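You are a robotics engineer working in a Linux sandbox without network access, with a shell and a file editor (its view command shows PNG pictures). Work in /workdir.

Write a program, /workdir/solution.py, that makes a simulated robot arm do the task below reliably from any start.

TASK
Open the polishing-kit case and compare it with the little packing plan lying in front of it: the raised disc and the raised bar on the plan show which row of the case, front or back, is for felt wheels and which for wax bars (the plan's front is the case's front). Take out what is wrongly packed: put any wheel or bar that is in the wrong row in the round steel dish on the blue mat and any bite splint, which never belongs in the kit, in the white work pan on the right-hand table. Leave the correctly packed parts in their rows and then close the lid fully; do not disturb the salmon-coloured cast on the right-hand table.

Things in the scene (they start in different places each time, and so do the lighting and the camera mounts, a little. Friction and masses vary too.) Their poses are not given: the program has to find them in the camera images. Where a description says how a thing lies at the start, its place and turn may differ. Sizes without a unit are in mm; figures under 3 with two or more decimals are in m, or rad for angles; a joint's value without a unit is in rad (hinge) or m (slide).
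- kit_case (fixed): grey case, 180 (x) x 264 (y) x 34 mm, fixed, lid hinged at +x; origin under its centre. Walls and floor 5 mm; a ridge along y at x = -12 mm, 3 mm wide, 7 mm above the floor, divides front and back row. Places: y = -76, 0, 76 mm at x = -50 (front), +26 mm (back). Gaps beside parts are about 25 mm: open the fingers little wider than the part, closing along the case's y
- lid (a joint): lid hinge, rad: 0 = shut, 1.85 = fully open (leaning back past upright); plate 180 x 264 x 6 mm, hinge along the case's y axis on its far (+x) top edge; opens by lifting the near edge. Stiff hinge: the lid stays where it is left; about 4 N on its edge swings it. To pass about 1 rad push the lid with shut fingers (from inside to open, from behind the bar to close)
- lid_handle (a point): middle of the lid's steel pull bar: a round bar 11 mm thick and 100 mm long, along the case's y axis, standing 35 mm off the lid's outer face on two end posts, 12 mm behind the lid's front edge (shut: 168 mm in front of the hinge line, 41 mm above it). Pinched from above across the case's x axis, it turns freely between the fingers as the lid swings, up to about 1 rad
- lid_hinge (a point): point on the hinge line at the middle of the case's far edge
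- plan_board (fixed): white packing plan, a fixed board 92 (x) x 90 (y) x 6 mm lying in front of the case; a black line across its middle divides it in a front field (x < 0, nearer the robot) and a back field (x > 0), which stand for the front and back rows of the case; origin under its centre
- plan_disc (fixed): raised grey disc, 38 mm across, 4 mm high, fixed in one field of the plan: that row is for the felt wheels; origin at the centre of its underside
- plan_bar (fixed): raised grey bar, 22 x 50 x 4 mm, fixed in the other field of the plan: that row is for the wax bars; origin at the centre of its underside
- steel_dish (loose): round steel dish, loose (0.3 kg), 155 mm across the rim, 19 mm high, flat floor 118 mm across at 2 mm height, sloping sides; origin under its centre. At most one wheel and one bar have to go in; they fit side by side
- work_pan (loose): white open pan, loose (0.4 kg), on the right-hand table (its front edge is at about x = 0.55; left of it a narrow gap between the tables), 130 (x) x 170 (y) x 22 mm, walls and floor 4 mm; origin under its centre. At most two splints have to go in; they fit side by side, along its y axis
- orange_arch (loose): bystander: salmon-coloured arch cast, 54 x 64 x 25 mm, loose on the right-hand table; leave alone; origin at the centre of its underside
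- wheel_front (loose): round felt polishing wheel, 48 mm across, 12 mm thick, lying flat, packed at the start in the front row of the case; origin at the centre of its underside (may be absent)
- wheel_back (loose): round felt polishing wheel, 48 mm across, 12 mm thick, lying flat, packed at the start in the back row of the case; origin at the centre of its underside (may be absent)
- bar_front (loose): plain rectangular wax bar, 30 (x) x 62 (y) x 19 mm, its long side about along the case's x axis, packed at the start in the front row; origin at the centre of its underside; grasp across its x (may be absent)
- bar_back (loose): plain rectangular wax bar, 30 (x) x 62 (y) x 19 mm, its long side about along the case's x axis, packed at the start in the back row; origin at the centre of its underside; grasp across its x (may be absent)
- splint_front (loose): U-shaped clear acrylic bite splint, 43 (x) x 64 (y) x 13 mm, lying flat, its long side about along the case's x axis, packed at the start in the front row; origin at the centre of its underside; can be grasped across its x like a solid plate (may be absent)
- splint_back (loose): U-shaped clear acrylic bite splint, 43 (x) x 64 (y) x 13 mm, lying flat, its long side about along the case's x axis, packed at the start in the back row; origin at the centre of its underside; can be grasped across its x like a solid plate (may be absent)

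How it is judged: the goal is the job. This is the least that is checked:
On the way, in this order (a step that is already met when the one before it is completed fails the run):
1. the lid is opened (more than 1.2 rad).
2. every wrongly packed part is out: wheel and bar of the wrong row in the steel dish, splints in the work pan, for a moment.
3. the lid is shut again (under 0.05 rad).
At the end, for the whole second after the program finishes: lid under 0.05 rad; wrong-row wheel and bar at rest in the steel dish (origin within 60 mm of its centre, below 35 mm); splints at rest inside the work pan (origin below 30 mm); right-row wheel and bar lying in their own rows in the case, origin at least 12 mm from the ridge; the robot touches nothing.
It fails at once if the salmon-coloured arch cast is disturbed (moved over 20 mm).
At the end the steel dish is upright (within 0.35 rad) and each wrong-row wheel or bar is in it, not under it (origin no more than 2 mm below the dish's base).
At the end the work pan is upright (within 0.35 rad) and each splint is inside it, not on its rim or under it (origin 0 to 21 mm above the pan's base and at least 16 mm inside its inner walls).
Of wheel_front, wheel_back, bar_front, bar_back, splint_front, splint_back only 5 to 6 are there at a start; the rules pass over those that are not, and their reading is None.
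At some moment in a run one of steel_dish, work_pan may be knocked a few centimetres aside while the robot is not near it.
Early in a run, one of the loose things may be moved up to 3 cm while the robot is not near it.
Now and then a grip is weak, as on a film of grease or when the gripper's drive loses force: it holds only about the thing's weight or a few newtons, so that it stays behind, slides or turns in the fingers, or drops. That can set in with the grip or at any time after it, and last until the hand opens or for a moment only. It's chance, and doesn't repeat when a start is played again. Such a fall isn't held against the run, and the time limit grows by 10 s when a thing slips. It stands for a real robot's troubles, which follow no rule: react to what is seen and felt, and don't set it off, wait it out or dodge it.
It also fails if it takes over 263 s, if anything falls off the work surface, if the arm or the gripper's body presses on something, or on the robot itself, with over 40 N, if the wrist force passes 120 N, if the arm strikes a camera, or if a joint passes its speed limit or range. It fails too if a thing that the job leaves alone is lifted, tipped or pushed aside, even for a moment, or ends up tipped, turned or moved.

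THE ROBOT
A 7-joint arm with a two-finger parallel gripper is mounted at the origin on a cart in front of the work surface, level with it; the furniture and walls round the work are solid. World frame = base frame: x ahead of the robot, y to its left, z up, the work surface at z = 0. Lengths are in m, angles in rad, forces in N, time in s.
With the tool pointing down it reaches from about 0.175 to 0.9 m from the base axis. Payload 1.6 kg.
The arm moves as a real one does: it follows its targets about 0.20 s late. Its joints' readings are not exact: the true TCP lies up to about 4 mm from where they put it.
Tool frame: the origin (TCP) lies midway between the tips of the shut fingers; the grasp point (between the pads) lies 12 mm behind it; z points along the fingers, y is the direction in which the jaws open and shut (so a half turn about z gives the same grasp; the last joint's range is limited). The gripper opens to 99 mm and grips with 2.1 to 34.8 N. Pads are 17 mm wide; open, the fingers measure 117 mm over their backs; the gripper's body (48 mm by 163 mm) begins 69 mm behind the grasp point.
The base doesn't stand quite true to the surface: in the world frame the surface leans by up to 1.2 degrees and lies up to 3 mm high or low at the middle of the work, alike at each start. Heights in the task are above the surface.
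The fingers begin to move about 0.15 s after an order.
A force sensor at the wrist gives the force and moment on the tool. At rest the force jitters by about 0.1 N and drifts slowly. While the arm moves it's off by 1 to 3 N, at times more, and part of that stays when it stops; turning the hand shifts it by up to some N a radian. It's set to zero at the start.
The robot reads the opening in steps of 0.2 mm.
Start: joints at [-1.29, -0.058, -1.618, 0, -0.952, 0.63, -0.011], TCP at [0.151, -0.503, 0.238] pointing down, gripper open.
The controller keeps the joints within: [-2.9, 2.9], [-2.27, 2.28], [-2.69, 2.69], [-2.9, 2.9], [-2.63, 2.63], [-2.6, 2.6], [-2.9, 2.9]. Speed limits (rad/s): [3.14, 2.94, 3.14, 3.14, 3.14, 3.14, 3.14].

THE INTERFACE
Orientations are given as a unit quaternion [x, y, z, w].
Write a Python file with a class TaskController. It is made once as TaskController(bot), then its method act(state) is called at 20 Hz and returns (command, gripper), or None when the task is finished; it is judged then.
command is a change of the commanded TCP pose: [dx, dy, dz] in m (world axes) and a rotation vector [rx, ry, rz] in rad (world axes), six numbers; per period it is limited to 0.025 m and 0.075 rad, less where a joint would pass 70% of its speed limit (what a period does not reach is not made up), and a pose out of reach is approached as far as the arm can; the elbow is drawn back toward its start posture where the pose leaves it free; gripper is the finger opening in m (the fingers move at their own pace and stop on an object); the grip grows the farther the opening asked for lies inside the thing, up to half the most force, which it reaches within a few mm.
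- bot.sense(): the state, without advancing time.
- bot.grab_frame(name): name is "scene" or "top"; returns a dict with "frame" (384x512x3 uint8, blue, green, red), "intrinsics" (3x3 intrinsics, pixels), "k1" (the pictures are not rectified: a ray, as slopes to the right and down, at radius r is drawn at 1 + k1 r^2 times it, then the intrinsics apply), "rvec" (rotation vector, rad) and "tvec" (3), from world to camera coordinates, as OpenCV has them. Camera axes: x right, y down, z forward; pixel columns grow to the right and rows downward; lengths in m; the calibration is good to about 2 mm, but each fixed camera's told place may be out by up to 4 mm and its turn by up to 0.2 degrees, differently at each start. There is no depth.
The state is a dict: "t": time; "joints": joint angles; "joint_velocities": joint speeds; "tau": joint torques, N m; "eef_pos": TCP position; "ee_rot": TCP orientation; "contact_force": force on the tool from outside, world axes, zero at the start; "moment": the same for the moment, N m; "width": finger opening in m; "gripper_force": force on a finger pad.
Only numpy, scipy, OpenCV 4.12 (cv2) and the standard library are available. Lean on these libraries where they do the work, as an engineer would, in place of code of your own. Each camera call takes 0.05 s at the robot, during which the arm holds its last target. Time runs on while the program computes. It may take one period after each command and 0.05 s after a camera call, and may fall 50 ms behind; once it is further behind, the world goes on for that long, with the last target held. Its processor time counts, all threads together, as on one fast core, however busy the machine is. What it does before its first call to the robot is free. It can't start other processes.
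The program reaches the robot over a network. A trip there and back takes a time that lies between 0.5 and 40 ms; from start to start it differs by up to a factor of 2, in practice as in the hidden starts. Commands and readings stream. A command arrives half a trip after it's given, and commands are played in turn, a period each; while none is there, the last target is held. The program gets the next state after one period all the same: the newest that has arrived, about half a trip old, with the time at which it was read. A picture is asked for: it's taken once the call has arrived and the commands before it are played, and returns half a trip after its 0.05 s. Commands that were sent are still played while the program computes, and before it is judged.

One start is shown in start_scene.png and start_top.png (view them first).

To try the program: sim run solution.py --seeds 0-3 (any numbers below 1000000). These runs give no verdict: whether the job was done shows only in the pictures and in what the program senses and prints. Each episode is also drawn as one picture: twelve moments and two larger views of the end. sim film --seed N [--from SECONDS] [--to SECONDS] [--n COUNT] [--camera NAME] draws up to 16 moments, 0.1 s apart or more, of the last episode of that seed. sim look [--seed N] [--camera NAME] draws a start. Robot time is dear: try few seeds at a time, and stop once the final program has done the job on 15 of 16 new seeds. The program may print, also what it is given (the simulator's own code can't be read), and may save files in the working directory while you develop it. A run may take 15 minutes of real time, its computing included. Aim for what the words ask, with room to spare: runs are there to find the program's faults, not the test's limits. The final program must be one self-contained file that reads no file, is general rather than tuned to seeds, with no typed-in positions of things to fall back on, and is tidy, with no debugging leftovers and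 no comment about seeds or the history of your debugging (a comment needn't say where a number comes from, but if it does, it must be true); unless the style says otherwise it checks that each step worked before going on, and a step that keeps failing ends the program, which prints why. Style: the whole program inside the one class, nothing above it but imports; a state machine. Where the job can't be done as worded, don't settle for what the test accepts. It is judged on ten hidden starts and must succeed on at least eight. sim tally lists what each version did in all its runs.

View /workdir/start_scene.png

View /workdir/start_top.png

```bash
cd /workdir; ls -la; sim --help; sim run --help; sim film --help; sim look --help; nproc; python3 -c "import cv2,scipy,numpy;print(cv2.__version__,scipy.__version__,numpy.__version__)"
```

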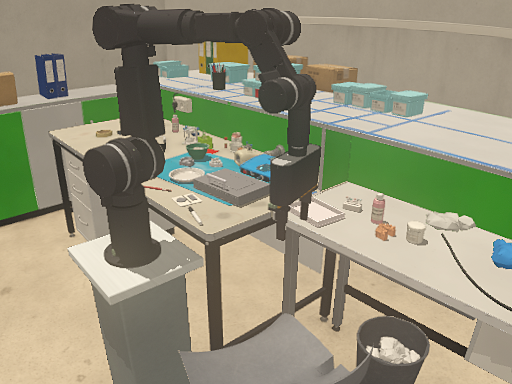

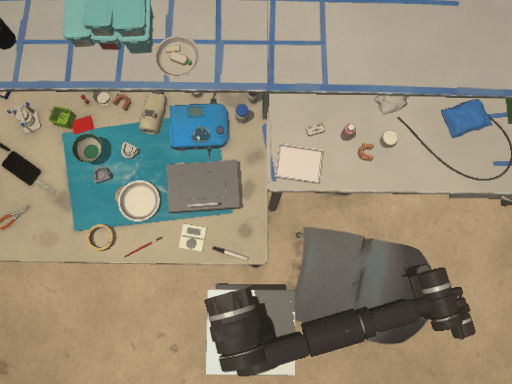

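```text
total 528
drwxr-xr-x  3 agent agent   4096 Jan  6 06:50 .
drwxr-xr-x 23 root  root    4096 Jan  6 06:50 ..
drwxr-xr-x  2 agent agent   4096 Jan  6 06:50 pics
-rw-r--r--  1 agent agent 280852 Jan  1  1970 start_scene.png
-rw-r--r--  1 agent agent 243929 Jan  1  1970 start_top.png
usage: sim [-h] {run,look,film,tally} ...

positional arguments:
  {run,look,film,tally}

options:
  -h, --help            show this help message and exit
usage: sim run [-h] [--seeds SEEDS] [--film] program

positional arguments:
  program

options:
  -h, --help     show this help message and exit
  --seeds SEEDS
  --film
usage: sim film [-h] [--seed SEED] [--from START] [--to STOP] [--n N]
                [--camera CAMERA]

options:
  -h, --help       show this help message and exit
  --seed SEED
  --from START
  --to STOP
  --n N
  --camera CAMERA
usage: sim look [-h] [--seed SEED] [--camera CAMERA]

options:
  -h, --help       show this help message and exit
  --seed SEED
  --camera CAMERA
4
4.12.0 1.16.1 2.3.5
```

```bash
cd /workdir; mkdir -p d; cat > grab.py <<'E'
import numpy as np, cv2, pickle, time, os
class TaskController:
    def __init__(s, bot):
        s.bot=bot
    def act(s, st):
        d={'st':st}
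        for n in('scene','top'):
            d[n]=[s.bot.grab_frame(n) for i in range(3)]
        k=len([f for f in os.listdir('d') if f.startswith('g')])
        pickle.dump(d,open('d/g%d_%d.pkl'%(k,int(abs(d['top'][0]['tvec'][0])*1e6)),'wb'))
        print(st); 
        for n in('scene','top'): print({k:v for k,v in d[n][0].items() if k!='frame'})
        return None
E
sim run grab.py --seeds 0-5; ls d pics; sim tally
```

```text
seed 0: ran (1.65 s)
  peaks (forces smoothed over 0.04 s; joint_speed as a share of its limit): {'wrist_N': 0.01, 'joint_speed': 0.0}
  printed:
    {'t': 0.0, 'joints': array([-1.29030536e+00, -5.72219549e-02, -1.61771134e+00,  6.04308806e-05,
           -9.51945170e-01,  6.29789153e-01, -1.12941682e-02]), 'joint_velocities': array([-3.33160125e-03, -1.33696809e-03, -2.56583763e-03, -5.35708509e-05,
            1.57263738e-03,  5.10020082e-03,  6.08658452e-04]), 'tau': array([  0.07271522, -19.33494605,  22.3125395 ,  -0.53687541,
             1.43332775,   0.0253611 ,   0.03334389]), 'eef_pos': array([ 0.15102396, -0.5026862 ,  0.23826187]), 'ee_rot': array([ 5.96798523e-01,  8.02391066e-01,  2.15191783e-04, -2.32729315e-04]), 'contact_force': array([0., 0., 0.]), 'moment': array([-0.00281302, -0.00181957, -0.00423124]), 'gripper_force': 0.0, 'width': 0.099138}
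    {'intrinsics': array([[418.67128154,   0.        , 256.76262842],
           [  0.        , 418.67128154, 189.69310309],
           [  0.        ,   0.        ,   1.        ]]), 'k1': -0.1523743200631221, 'rvec': array([ 1.85561998, -0.71668128,  0.44966875]), 'tvec': array([-0.35861572,  0.18556256,  1.25007786])}
    {'intrinsics': array([[461.00472832,   0.        , 255.89340013],
           [  0.        , 461.00472832, 192.93072385],
           [  0.        ,   0.        ,   1.        ]]), 'k1': -0.06483198601232346, 'rvec': array([ 2.13199378, -2.12096495,  0.21643966]), 'tvec': array([0.00549732, 0.49027014, 1.61565562])}
seed 1: ran (1.67 s)
  peaks (forces smoothed over 0.04 s; joint_speed as a share of its limit): {'wrist_N': 0.01, 'joint_speed': 0.0}
  printed:
    {'t': 0.0, 'joints': array([-1.29030159e+00, -5.72184934e-02, -1.61771661e+00,  5.66712833e-05,
           -9.51944103e-01,  6.29799143e-01, -1.13016337e-02]), 'joint_velocities': array([-2.83030394e-03, -6.38524128e-05,  3.97455940e-03,  2.91207945e-03,
            2.00295437e-03,  2.49807642e-03,  1.59079126e-03]), 'tau': array([  0.07757597, -19.29877746,  22.32992707,  -0.49382074,
             1.46554628,   0.03925237,   0.03277759]), 'eef_pos': array([ 0.15102306, -0.50268144,  0.23825729]), 'ee_rot': array([ 5.96794027e-01,  8.02394406e-01,  2.19043809e-04, -2.40889728e-04]), 'contact_force': array([0., 0., 0.]), 'moment': array([ 0.00417543, -0.00955318,  0.00282641]), 'gripper_force': 0.0, 'width': 0.099138}
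    {'intrinsics': array([[418.67128154,   0.        , 256.76262842],
           [  0.        , 418.67128154, 189.69310309],
           [  0.        ,   0.        ,   1.        ]]), 'k1': -0.1523743200631221, 'rvec': array([ 1.86646177, -0.69772727,  0.47175659]), 'tvec': array([-0.37047977,  0.18862848,  1.22794814])}
    {'intrinsics': array([[461.00472832,   0.        , 255.89340013],
           [  0.        , 461.00472832, 192.93072385],
           [  0.        ,   0.        ,   1.        ]]), 'k1': -0.06483198601232346, 'rvec': array([ 2.11913352, -2.15766241,  0.19902359]), 'tvec': array([-0.00267799,  0.45977188,  1.62182451])}
seed 2: ran (1.68 s)
  peaks (forces smoothed over 0.04 s; joint_speed as a share of its limit): {'wrist_N': 0.01, 'joint_speed': 0.0}
  printed:
    {'t': 0.0, 'joints': array([-1.29029650e+00, -5.72183642e-02, -1.61771418e+00,  6.00786644e-05,
           -9.51948213e-01,  6.29802173e-01, -1.12991166e-02]), 'joint_velocities': array([ 0.00223348,  0.00130392,  0.00232766, -0.00255277,  0.00157977,
            0.0007489 ,  0.00053111]), 'tau': array([ 7.20627277e-02, -1.93319761e+01,  2.22758702e+01, -5.37269927e-01,
            1.44323653e+00,  2.78158084e-02, -5.77816723e-03]), 'eef_pos': array([ 0.1510265 , -0.50267875,  0.23825821]), 'ee_rot': array([ 5.96792982e-01,  8.02395182e-01,  2.21864218e-04, -2.41783653e-04]), 'contact_force': array([0., 0., 0.]), 'moment': array([ 0.00105157,  0.00548609, -0.00298793]), 'gripper_force': 0.0, 'width': 0.099138}
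    {'intrinsics': array([[418.67128154,   0.        , 256.76262842],
           [  0.        , 418.67128154, 189.69310309],
           [  0.        ,   0.        ,   1.        ]]), 'k1': -0.1523743200631221, 'rvec': array([ 1.87544909, -0.69093788,  0.47464905]), 'tvec': array([-0.36882851,  0.17377606,  1.25719414])}
    {'intrinsics': array([[461.00472832,   0.        , 255.89340013],
           [  0.        , 461.00472832, 192.93072385],
           [  0.        ,   0.        ,   1.        ]]), 'k1': -0.06483198601232346, 'rvec': array([ 2.09540024, -2.1558285 ,  0.2046489 ]), 'tvec': array([0.00944785, 0.47450573, 1.64356824])}
seed 3: ran (1.68 s)
  peaks (forces smoothed over 0.04 s; joint_speed as a share of its limit): {'wrist_N': 0.01, 'joint_speed': 0.0}
  printed:
    {'t': 0.0, 'joints': array([-1.29030017e+00, -5.72190438e-02, -1.61771795e+00,  5.96494342e-05,
           -9.51939020e-01,  6.29797153e-01, -1.12979256e-02]), 'joint_velocities': array([ 4.44061901e-04,  1.98049652e-03, -4.03256124e-04, -1.75459568e-03,
           -8.10824399e-05, -2.18989142e-03,  8.40592346e-05]), 'tau': array([  0.10878328, -19.31653089,  22.29475346,  -0.570301  ,
             1.44229621,   0.04880897,   0.04032613]), 'eef_pos': array([ 0.15102553, -0.50268294,  0.23825722]), 'ee_rot': array([ 5.96794933e-01,  8.02393734e-01,  2.18325346e-04, -2.37489770e-04]), 'contact_force': array([0., 0., 0.]), 'moment': array([-0.00277893, -0.00386321, -0.00590752]), 'gripper_force': 0.0, 'width': 0.099138}
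    {'intrinsics': array([[418.67128154,   0.        , 256.76262842],
           [  0.        , 418.67128154, 189.69310309],
           [  0.        ,   0.        ,   1.        ]]), 'k1': -0.1523743200631221, 'rvec': array([ 1.88244001, -0.65792137,  0.4818154 ]), 'tvec': array([-0.3589078 ,  0.18057392,  1.24859189])}
    {'intrinsics': array([[461.00472832,   0.        , 255.89340013],
           [  0.        , 461.00472832, 192.93072385],
           [  0.        ,   0.        ,   1.        ]]), 'k1': -0.06483198601232346, 'rvec': array([ 2.11903517, -2.14446414,  0.19565983]), 'tvec': array([0.00188573, 0.47267733, 1.64088838])}
seed 4: ran (1.65 s)
  peaks (forces smoothed over 0.04 s; joint_speed as a share of its limit): {'wrist_N': 0.01, 'joint_speed': 0.0}
  printed:
    {'t': 0.0, 'joints': array([-1.29030070e+00, -5.72183344e-02, -1.61771524e+00,  6.26779779e-05,
           -9.51943316e-01,  6.29796896e-01, -1.13061219e-02]), 'joint_velocities': array([-8.94657765e-04, -1.43953607e-03, -1.30055129e-03,  7.54923400e-04,
            1.23369979e-03, -7.90754552e-04,  7.51708974e-05]), 'tau': array([ 8.50424575e-02, -1.93612475e+01,  2.22815363e+01, -5.30637028e-01,
            1.42584266e+00,  7.54310325e-02, -1.45400057e-02]), 'eef_pos': array([ 0.15102628, -0.5026821 ,  0.23825797]), 'ee_rot': array([ 5.96791844e-01,  8.02396031e-01,  2.20149474e-04, -2.37383609e-04]), 'contact_force': array([0., 0., 0.]), 'moment': array([ 0.01097273, -0.00788107,  0.01178346]), 'gripper_force': 0.0, 'width': 0.099138}
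    {'intrinsics': array([[418.67128154,   0.        , 256.76262842],
           [  0.        , 418.67128154, 189.69310309],
           [  0.        ,   0.        ,   1.        ]]), 'k1': -0.1523743200631221, 'rvec': array([ 1.88961485, -0.70059748,  0.47266271]), 'tvec': array([-0.36996191,  0.17737797,  1.23893131])}
    {'intrinsics': array([[461.00472832,   0.        , 255.89340013],
           [  0.        , 461.00472832, 192.93072385],
           [  0.        ,   0.        ,   1.        ]]), 'k1': -0.06483198601232346, 'rvec': array([ 2.09482785, -2.15872562,  0.22075271]), 'tvec': array([-1.04883848e-04,  4.94960024e-01,  1.60900424e+00])}
seed 5: ran (1.66 s)
  peaks (forces smoothed over 0.04 s; joint_speed as a share of its limit): {'wrist_N': 0.01, 'joint_speed': 0.0}
  printed:
    {'t': 0.0, 'joints': array([-1.29029988e+00, -5.72223394e-02, -1.61771623e+00,  5.38895658e-05,
           -9.51942598e-01,  6.29792150e-01, -1.13072659e-02]), 'joint_velocities': array([-0.00158493, -0.00295599,  0.00131572, -0.00010701,  0.00142998,
           -0.00442768, -0.0019124 ]), 'tau': array([ 1.00128289e-01, -1.93700323e+01,  2.23146854e+01, -5.86949192e-01,
            1.41931595e+00,  1.88333955e-02,  4.81037490e-02]), 'eef_pos': array([ 0.15102367, -0.50268438,  0.23825966]), 'ee_rot': array([ 5.96791097e-01,  8.02396589e-01,  2.14083117e-04, -2.36669753e-04]), 'contact_force': array([0., 0., 0.]), 'moment': array([-0.00092732,  0.00248215,  0.00397891]), 'gripper_force': 0.0, 'width': 0.099138}
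    {'intrinsics': array([[418.67128154,   0.        , 256.76262842],
           [  0.        , 418.67128154, 189.69310309],
           [  0.        ,   0.        ,   1.        ]]), 'k1': -0.1523743200631221, 'rvec': array([ 1.84568107, -0.70943874,  0.47378598]), 'tvec': array([-0.36372442,  0.20972631,  1.22118539])}
    {'intrinsics': array([[461.00472832,   0.        , 255.89340013],
           [  0.        , 461.00472832, 192.93072385],
           [  0.        ,   0.        ,   1.        ]]), 'k1': -0.06483198601232346, 'rvec': array([ 2.10493237, -2.1416279 ,  0.22154887]), 'tvec': array([8.00516990e-04, 4.81717953e-01, 1.64089208e+00])}
6 run
d:
g0_9447.pkl
g1_2677.pkl
g2_5497.pkl
g3_1885.pkl
g4_800.pkl
g5_104.pkl

pics:
version 1, grab.py: 6 runs, on seeds 0-5; peak wrist force 0 N, highest fall 0 mm, largest shift of a thing to be left alone 0 mm
The program as it stands hasn't run.
```

```bash
cd /workdir; cat > u.py <<'E'
import numpy as np, cv2, pickle, glob
def proj(c,P):
    P=np.asarray(P,float); R=cv2.Rodrigues(np.array(c['rvec']))[0]
    q=P@R.T+c['tvec']; s=q[...,:2]/q[...,2:]
    s=s*(1+c['k1']*(s**2).sum(-1,keepdims=True)); K=c['intrinsics']
    return s*K[0,0]+K[:2,2]
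def ortho(c,x0,x1,y0,y1,z,res,img=None):
    xs=np.arange(x1,x0,-res); ys=np.arange(y1,y0,-res)
    X,Y=np.meshgrid(xs,ys,indexing='ij'); p=proj(c,np.stack([X,Y,np.full_like(X,z)],-1)).astype(np.float32)
    return cv2.remap(c['frame'] if img is None else img,p[...,0],p[...,1],cv2.INTER_CUBIC)
def campos(c):
    R=cv2.Rodrigues(np.array(c['rvec']))[0]; return -R.T@c['tvec']
E
cat > v.py <<'E'
from u import *
ims=[]
for f in sorted(glob.glob('d/g*')):
    d=pickle.load(open(f,'rb')); c=d['top'][0]
    print(f,campos(c),campos(d['scene'][0]), np.std(c['frame'].astype(float)-d['top'][1]['frame']))
    im=ortho(c,0.2,0.9,-0.55,0.75,0.0,0.0015)
    for x in np.arange(.3,.9,.1): cv2.putText(im,'%.1f'%x,(0,int((.9-x)/.0015)),0,.4,(0,0,255))
    for y in np.arange(-.5,.75,.1): cv2.putText(im,'%.1f'%y,(int((.75-y)/.0015),460),0,.4,(0,0,255))
    ims.append(im)
cv2.imwrite('a.png',np.vstack([np.hstack(ims[i:i+2]) for i in(0,2,4)]))
d=pickle.load(open(sorted(glob.glob('d/g*'))[0],'rb'))
cv2.imwrite('b.png',np.vstack([cv2.resize(d['top'][0]['frame'][120:270,100:340],None,fx=5,fy=5,interpolation=0),cv2.resize(d['scene'][0]['frame'][120:270,130:370],None,fx=5,fy=5,interpolation=0)]))
E
python3 v.py
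```

View /workdir/a.png

View /workdir/b.png

```text
d/g0_9447.pkl [0.16133401 0.00917944 1.70307034] [-0.44137932 -1.06246801  0.65047346] 0.9000664350558438
d/g1_2677.pkl [0.17681085 0.01547806 1.67636823] [-0.42205042 -1.04281749  0.64428078] 0.9075679494322876
d/g2_5497.pkl [0.17456155 0.02695231 1.67914858] [-0.43735706 -1.06066354  0.63987891] 0.9008888928676272
d/g3_1885.pkl [0.17681625 0.00858172 1.69841234] [-0.43247642 -1.05120252  0.65447755] 0.9028801303173247
d/g4_800.pkl [0.15238614 0.01479387 1.7032731 ] [-0.43140836 -1.03424816  0.64171013] 0.9195980567816342
d/g5_104.pkl [0.17859036 0.01394969 1.67385512] [-0.42577291 -1.03968868  0.66411627] 0.9072260251843529
```

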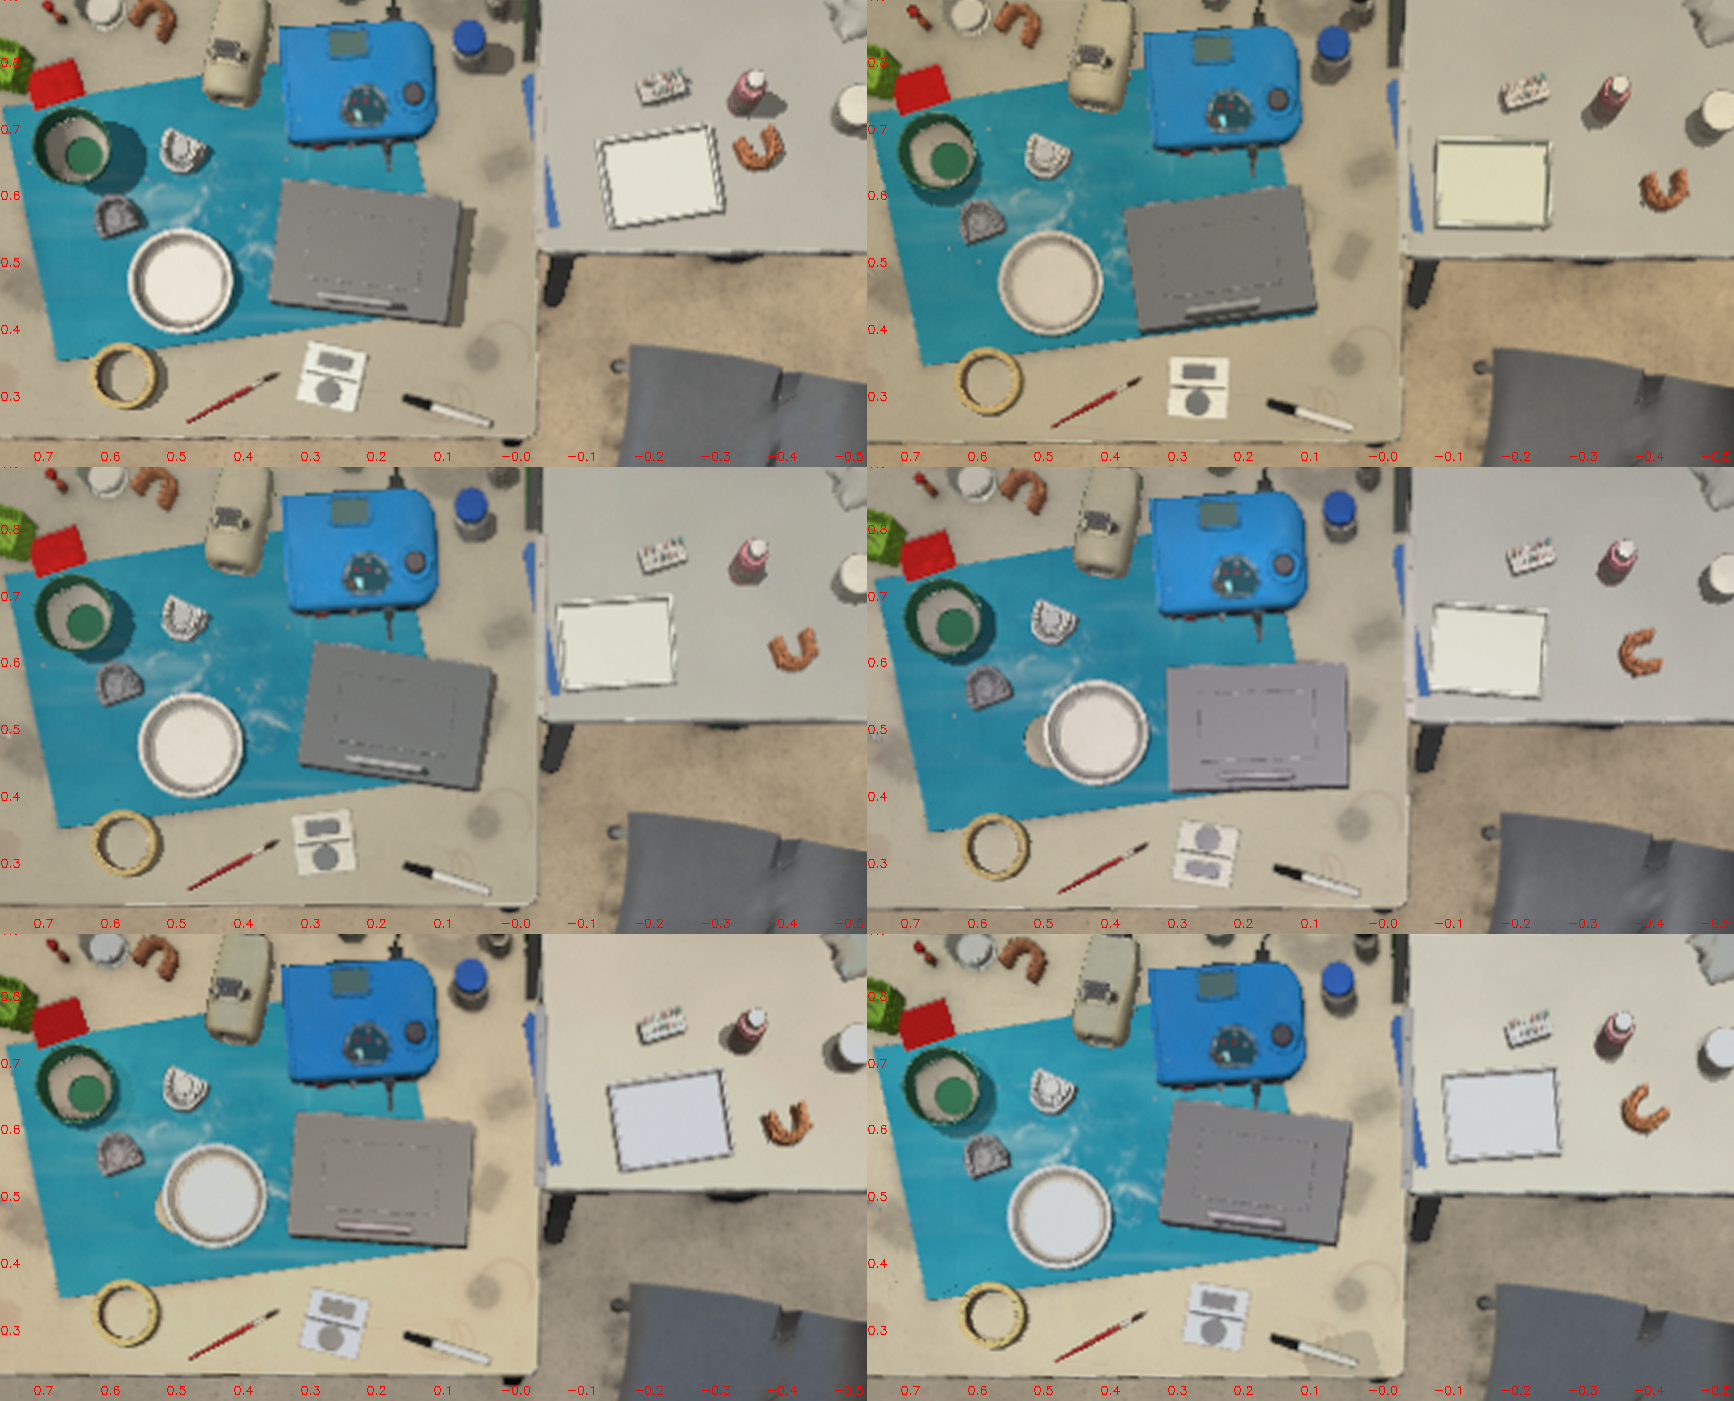

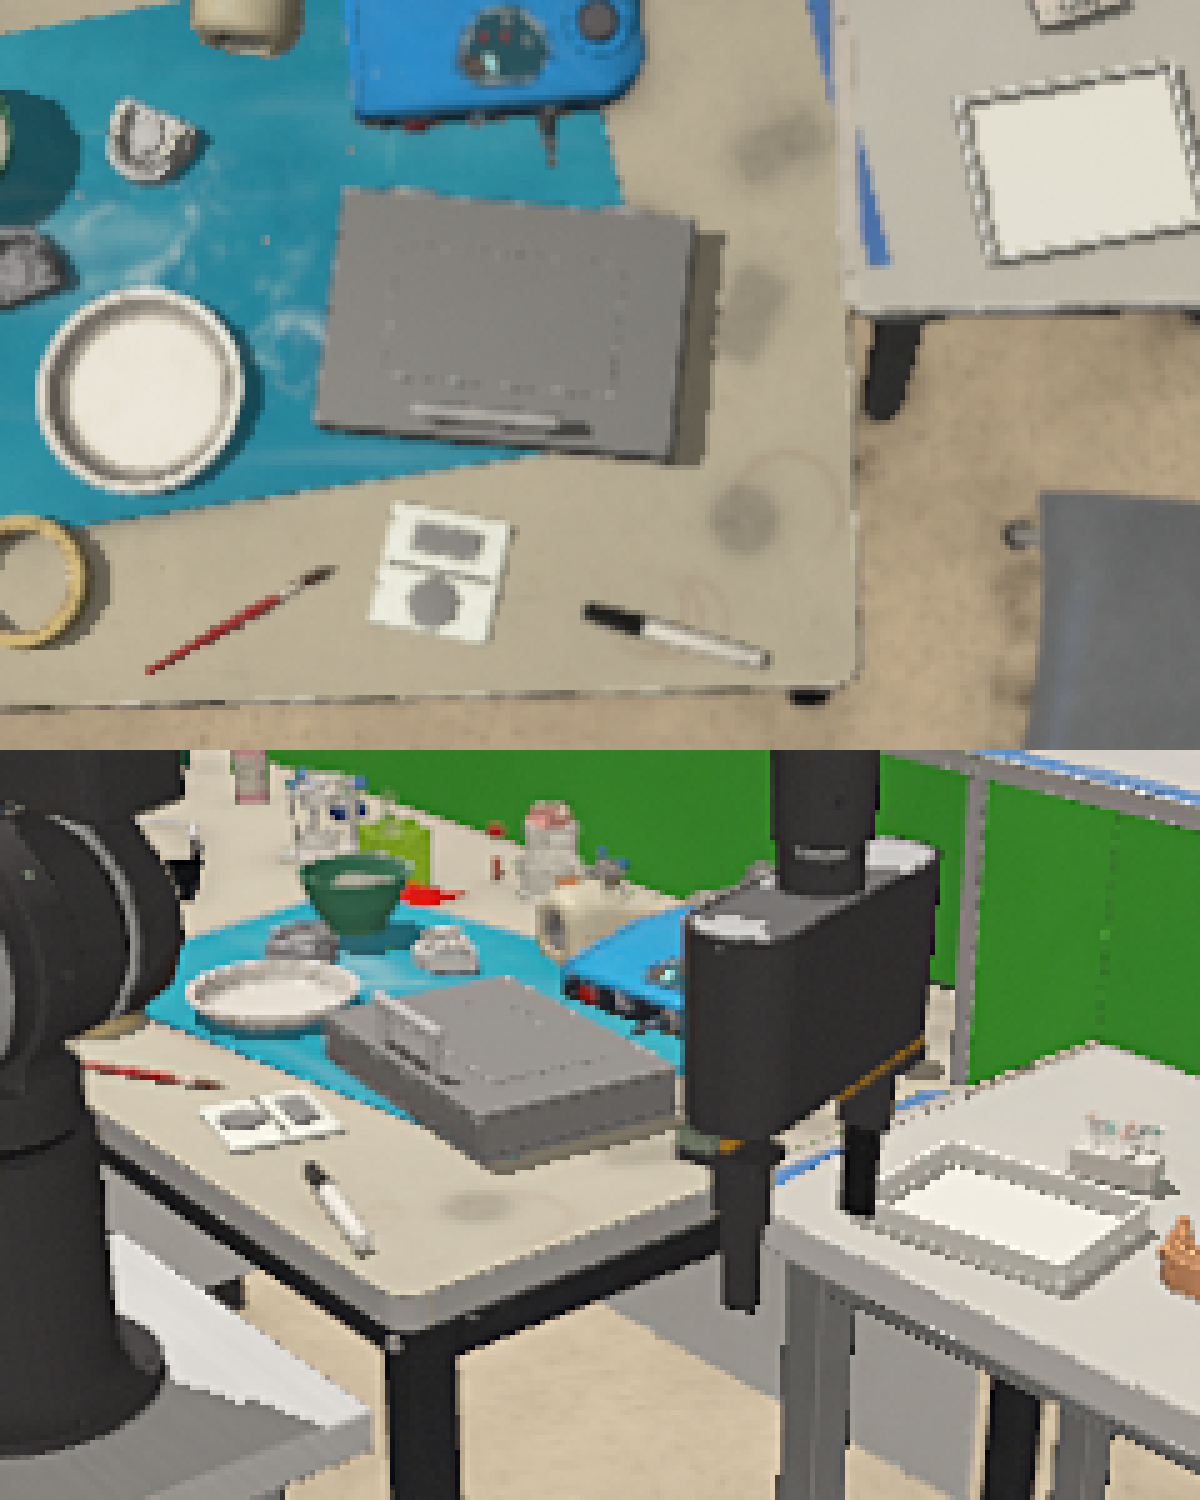

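```bash
cd /workdir; cat > base.py <<'E'
import cv2
import numpy as np
from scipy.optimize import least_squares, minimize
from scipy.spatial.transform import Rotation


class Base:
    @staticmethod
    def place(pose, local):
        x, y, yaw = pose
        c, s = np.cos(yaw), np.sin(yaw)
        return np.asarray(local, float) @ np.array([[c, s, 0], [-s, c, 0], [0, 0, 1]]) + [x, y, 0]

    @staticmethod
    def pixels(view, points):
        q = points @ Rotation.from_rotvec(view["rvec"]).as_matrix().T + view["tvec"]
        ray = q[..., :2] / q[..., 2:]
        ray = ray * (1 + view["k1"] * (ray ** 2).sum(-1, keepdims=True))
        k = view["intrinsics"]
        return ray * np.diag(k)[:2] + k[:2, 2]

    def sample(self, view, points):
        uv = self.pixels(view, points).astype(np.float32)
        return cv2.remap(view["frame"].astype(np.float32), uv[..., 0], uv[..., 1], cv2.INTER_CUBIC, borderMode=cv2.BORDER_REPLICATE)

    @staticmethod
    def grid(half, z, step):
        xs, ys = (np.arange(-round(h / step), round(h / step) + 1) * step for h in half)
        return np.stack(np.meshgrid(xs, ys, [z], indexing="ij"), -1)[:, :, 0]

    def find_rectangle(self, view, centre, half, size, z, yaws):
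        step = 0.002
        grid = self.grid(np.add(half, np.divide(size, 2)), z, step)
        nx, ny = (round(s / step / 2) for s in size)
        best = (-1, None)
        for yaw in yaws:
            pts = self.place((*centre, yaw), grid)
            img = self.sample(view, pts)
            gx, gy = (np.linalg.norm(cv2.Sobel(img, -1, *d), axis=2) / 8 for d in ((0, 1), (1, 0)))
            ex = cv2.blur(np.sqrt(np.clip(gx - gy, 0, 25)), (2 * ny + 1, 1))
            ey = cv2.blur(np.sqrt(np.clip(gy - gx, 0, 25)), (1, 2 * nx + 1))
            score = (ex[:-2 * nx, ny:-ny] * ex[2 * nx:, ny:-ny] * ey[nx:-nx, :-2 * ny] * ey[nx:-nx, 2 * ny:]) ** 0.25
            i, j = np.unravel_index(score.argmax(), score.shape)
            if score[i, j] > best[0]:
                best = (score[i, j], np.array([*pts[i + nx, j + ny, :2], yaw]))
        return best

    def refine_rectangle(self, view, pose, size, z):
        across = np.arange(-0.010, 0.0101, 0.0005)
        for _ in range(2):
            rows, shifts = [], []
            for axis in (0, 1):
                for sign in (-1, 1):
                    for mid in np.linspace(-0.4, 0.4, 9) * size[1 - axis]:
                        pts = np.full((7, len(across), 3), z)
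                        pts[..., axis] = sign * (size[axis] / 2 + across)
                        pts[..., 1 - axis] = mid + np.linspace(-0.05, 0.05, 7)[:, None] * size[1 - axis]
                        line = self.sample(view, self.place(pose, pts)).mean(0)
                        slope = np.linalg.norm(np.gradient(line, axis=0), axis=1)
                        peaks = np.flatnonzero((slope[1:-1] >= slope[:-2]) & (slope[1:-1] > slope[2:]) & (slope[1:-1] > 0.35 * slope.max())) + 1
                        if len(peaks):
                            rows.append([1, 0, -mid] if axis == 0 else [0, 1, mid])
                            shifts.append(sign * across[peaks[0]])
            fit = least_squares(lambda d: np.dot(rows, d) - shifts, np.zeros(3), loss="soft_l1", f_scale=0.001)
            pose = np.array([*self.place(pose, [*fit.x[:2], 0])[:2], pose[2] + fit.x[2]])
        return pose, np.median(np.abs(fit.fun))
E
cat > v.py <<'E'
from u import *
from base import *
import time
b=Base(); ims=[]
for f in sorted(glob.glob('d/g*')):
    d=pickle.load(open(f,'rb')); c=d['top'][0]; t=time.time()
    s,p=b.find_rectangle(c,(.52,.2),(.15,.2),(.18,.264),.04,np.arange(-.5,.51,.04))
    p2,r=b.refine_rectangle(c,p,(.18,.264),.04)
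    s3,p3=b.find_rectangle(c,b.place(p2,[-.19,0,0])[:2],(.08,.15),(.092,.09),.006,np.arange(-.5,.51,.05))
    s4,p4=b.find_rectangle(c,(.65,-.2),(.1,.2),(.126,.166),.015,np.arange(-.6,.61,.04))
    print(round(s,2),p.round(4),p2.round(4),round(r,4),'|',round(s3,2),p3.round(3),'|',round(s4,2),p4.round(3),time.time()-t)
    im=b.sample(c,b.place(p2,b.grid((.11,.15),.04,.0005)))[::-1,::-1].clip(0,255).astype(np.uint8).copy()
    cv2.rectangle(im,(36,40),(564,400),(0,0,255)); cv2.rectangle(im,(200,220+156-11+14),(400,220+156+11+14),(0,255,0)); ims.append(im)
cv2.imwrite('a.png',np.vstack([np.hstack(ims[i:i+3]) for i in(0,3)]))
E
python3 v.py
```

View /workdir/a.png

```text
4.22 [ 0.518   0.2003 -0.14  ] [ 0.5179  0.2001 -0.1217] 0.001 | 4.33 [ 0.335  0.253 -0.2  ] | 4.61 [ 0.627 -0.246  0.16 ] 0.45311999320983887
3.99 [0.5076 0.2164 0.14  ] [0.5075 0.2169 0.1375] 0.0008 | 4.45 [ 0.318  0.253 -0.05 ] | 4.59 [ 0.614 -0.18   0.   ] 0.4292721748352051
4.18 [ 0.5218  0.1553 -0.14  ] [ 0.5216  0.1565 -0.1471] 0.0009 | 3.47 [0.336 0.265 0.1  ] | 4.06 [ 0.625 -0.166  0.08 ] 0.41771531105041504
4.36 [0.5048 0.1597 0.02  ] [0.5045 0.1626 0.0277] 0.0016 | 2.86 [ 0.321  0.242 -0.2  ] | 4.05 [ 0.616 -0.175 -0.08 ] 0.4332563877105713
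4.46 [ 0.5264  0.1736 -0.06  ] [ 0.5256  0.1771 -0.0691] 0.002 | 2.79 [ 0.315  0.248 -0.2  ] | 4.69 [ 0.611 -0.249  0.16 ] 0.45093226432800293
4.39 [ 0.537   0.1633 -0.14  ] [ 0.538   0.1666 -0.1258] 0.0015 | 2.78 [ 0.327  0.226 -0.15 ] | 4.48 [ 0.62  -0.196  0.08 ] 0.4793663024902344
```

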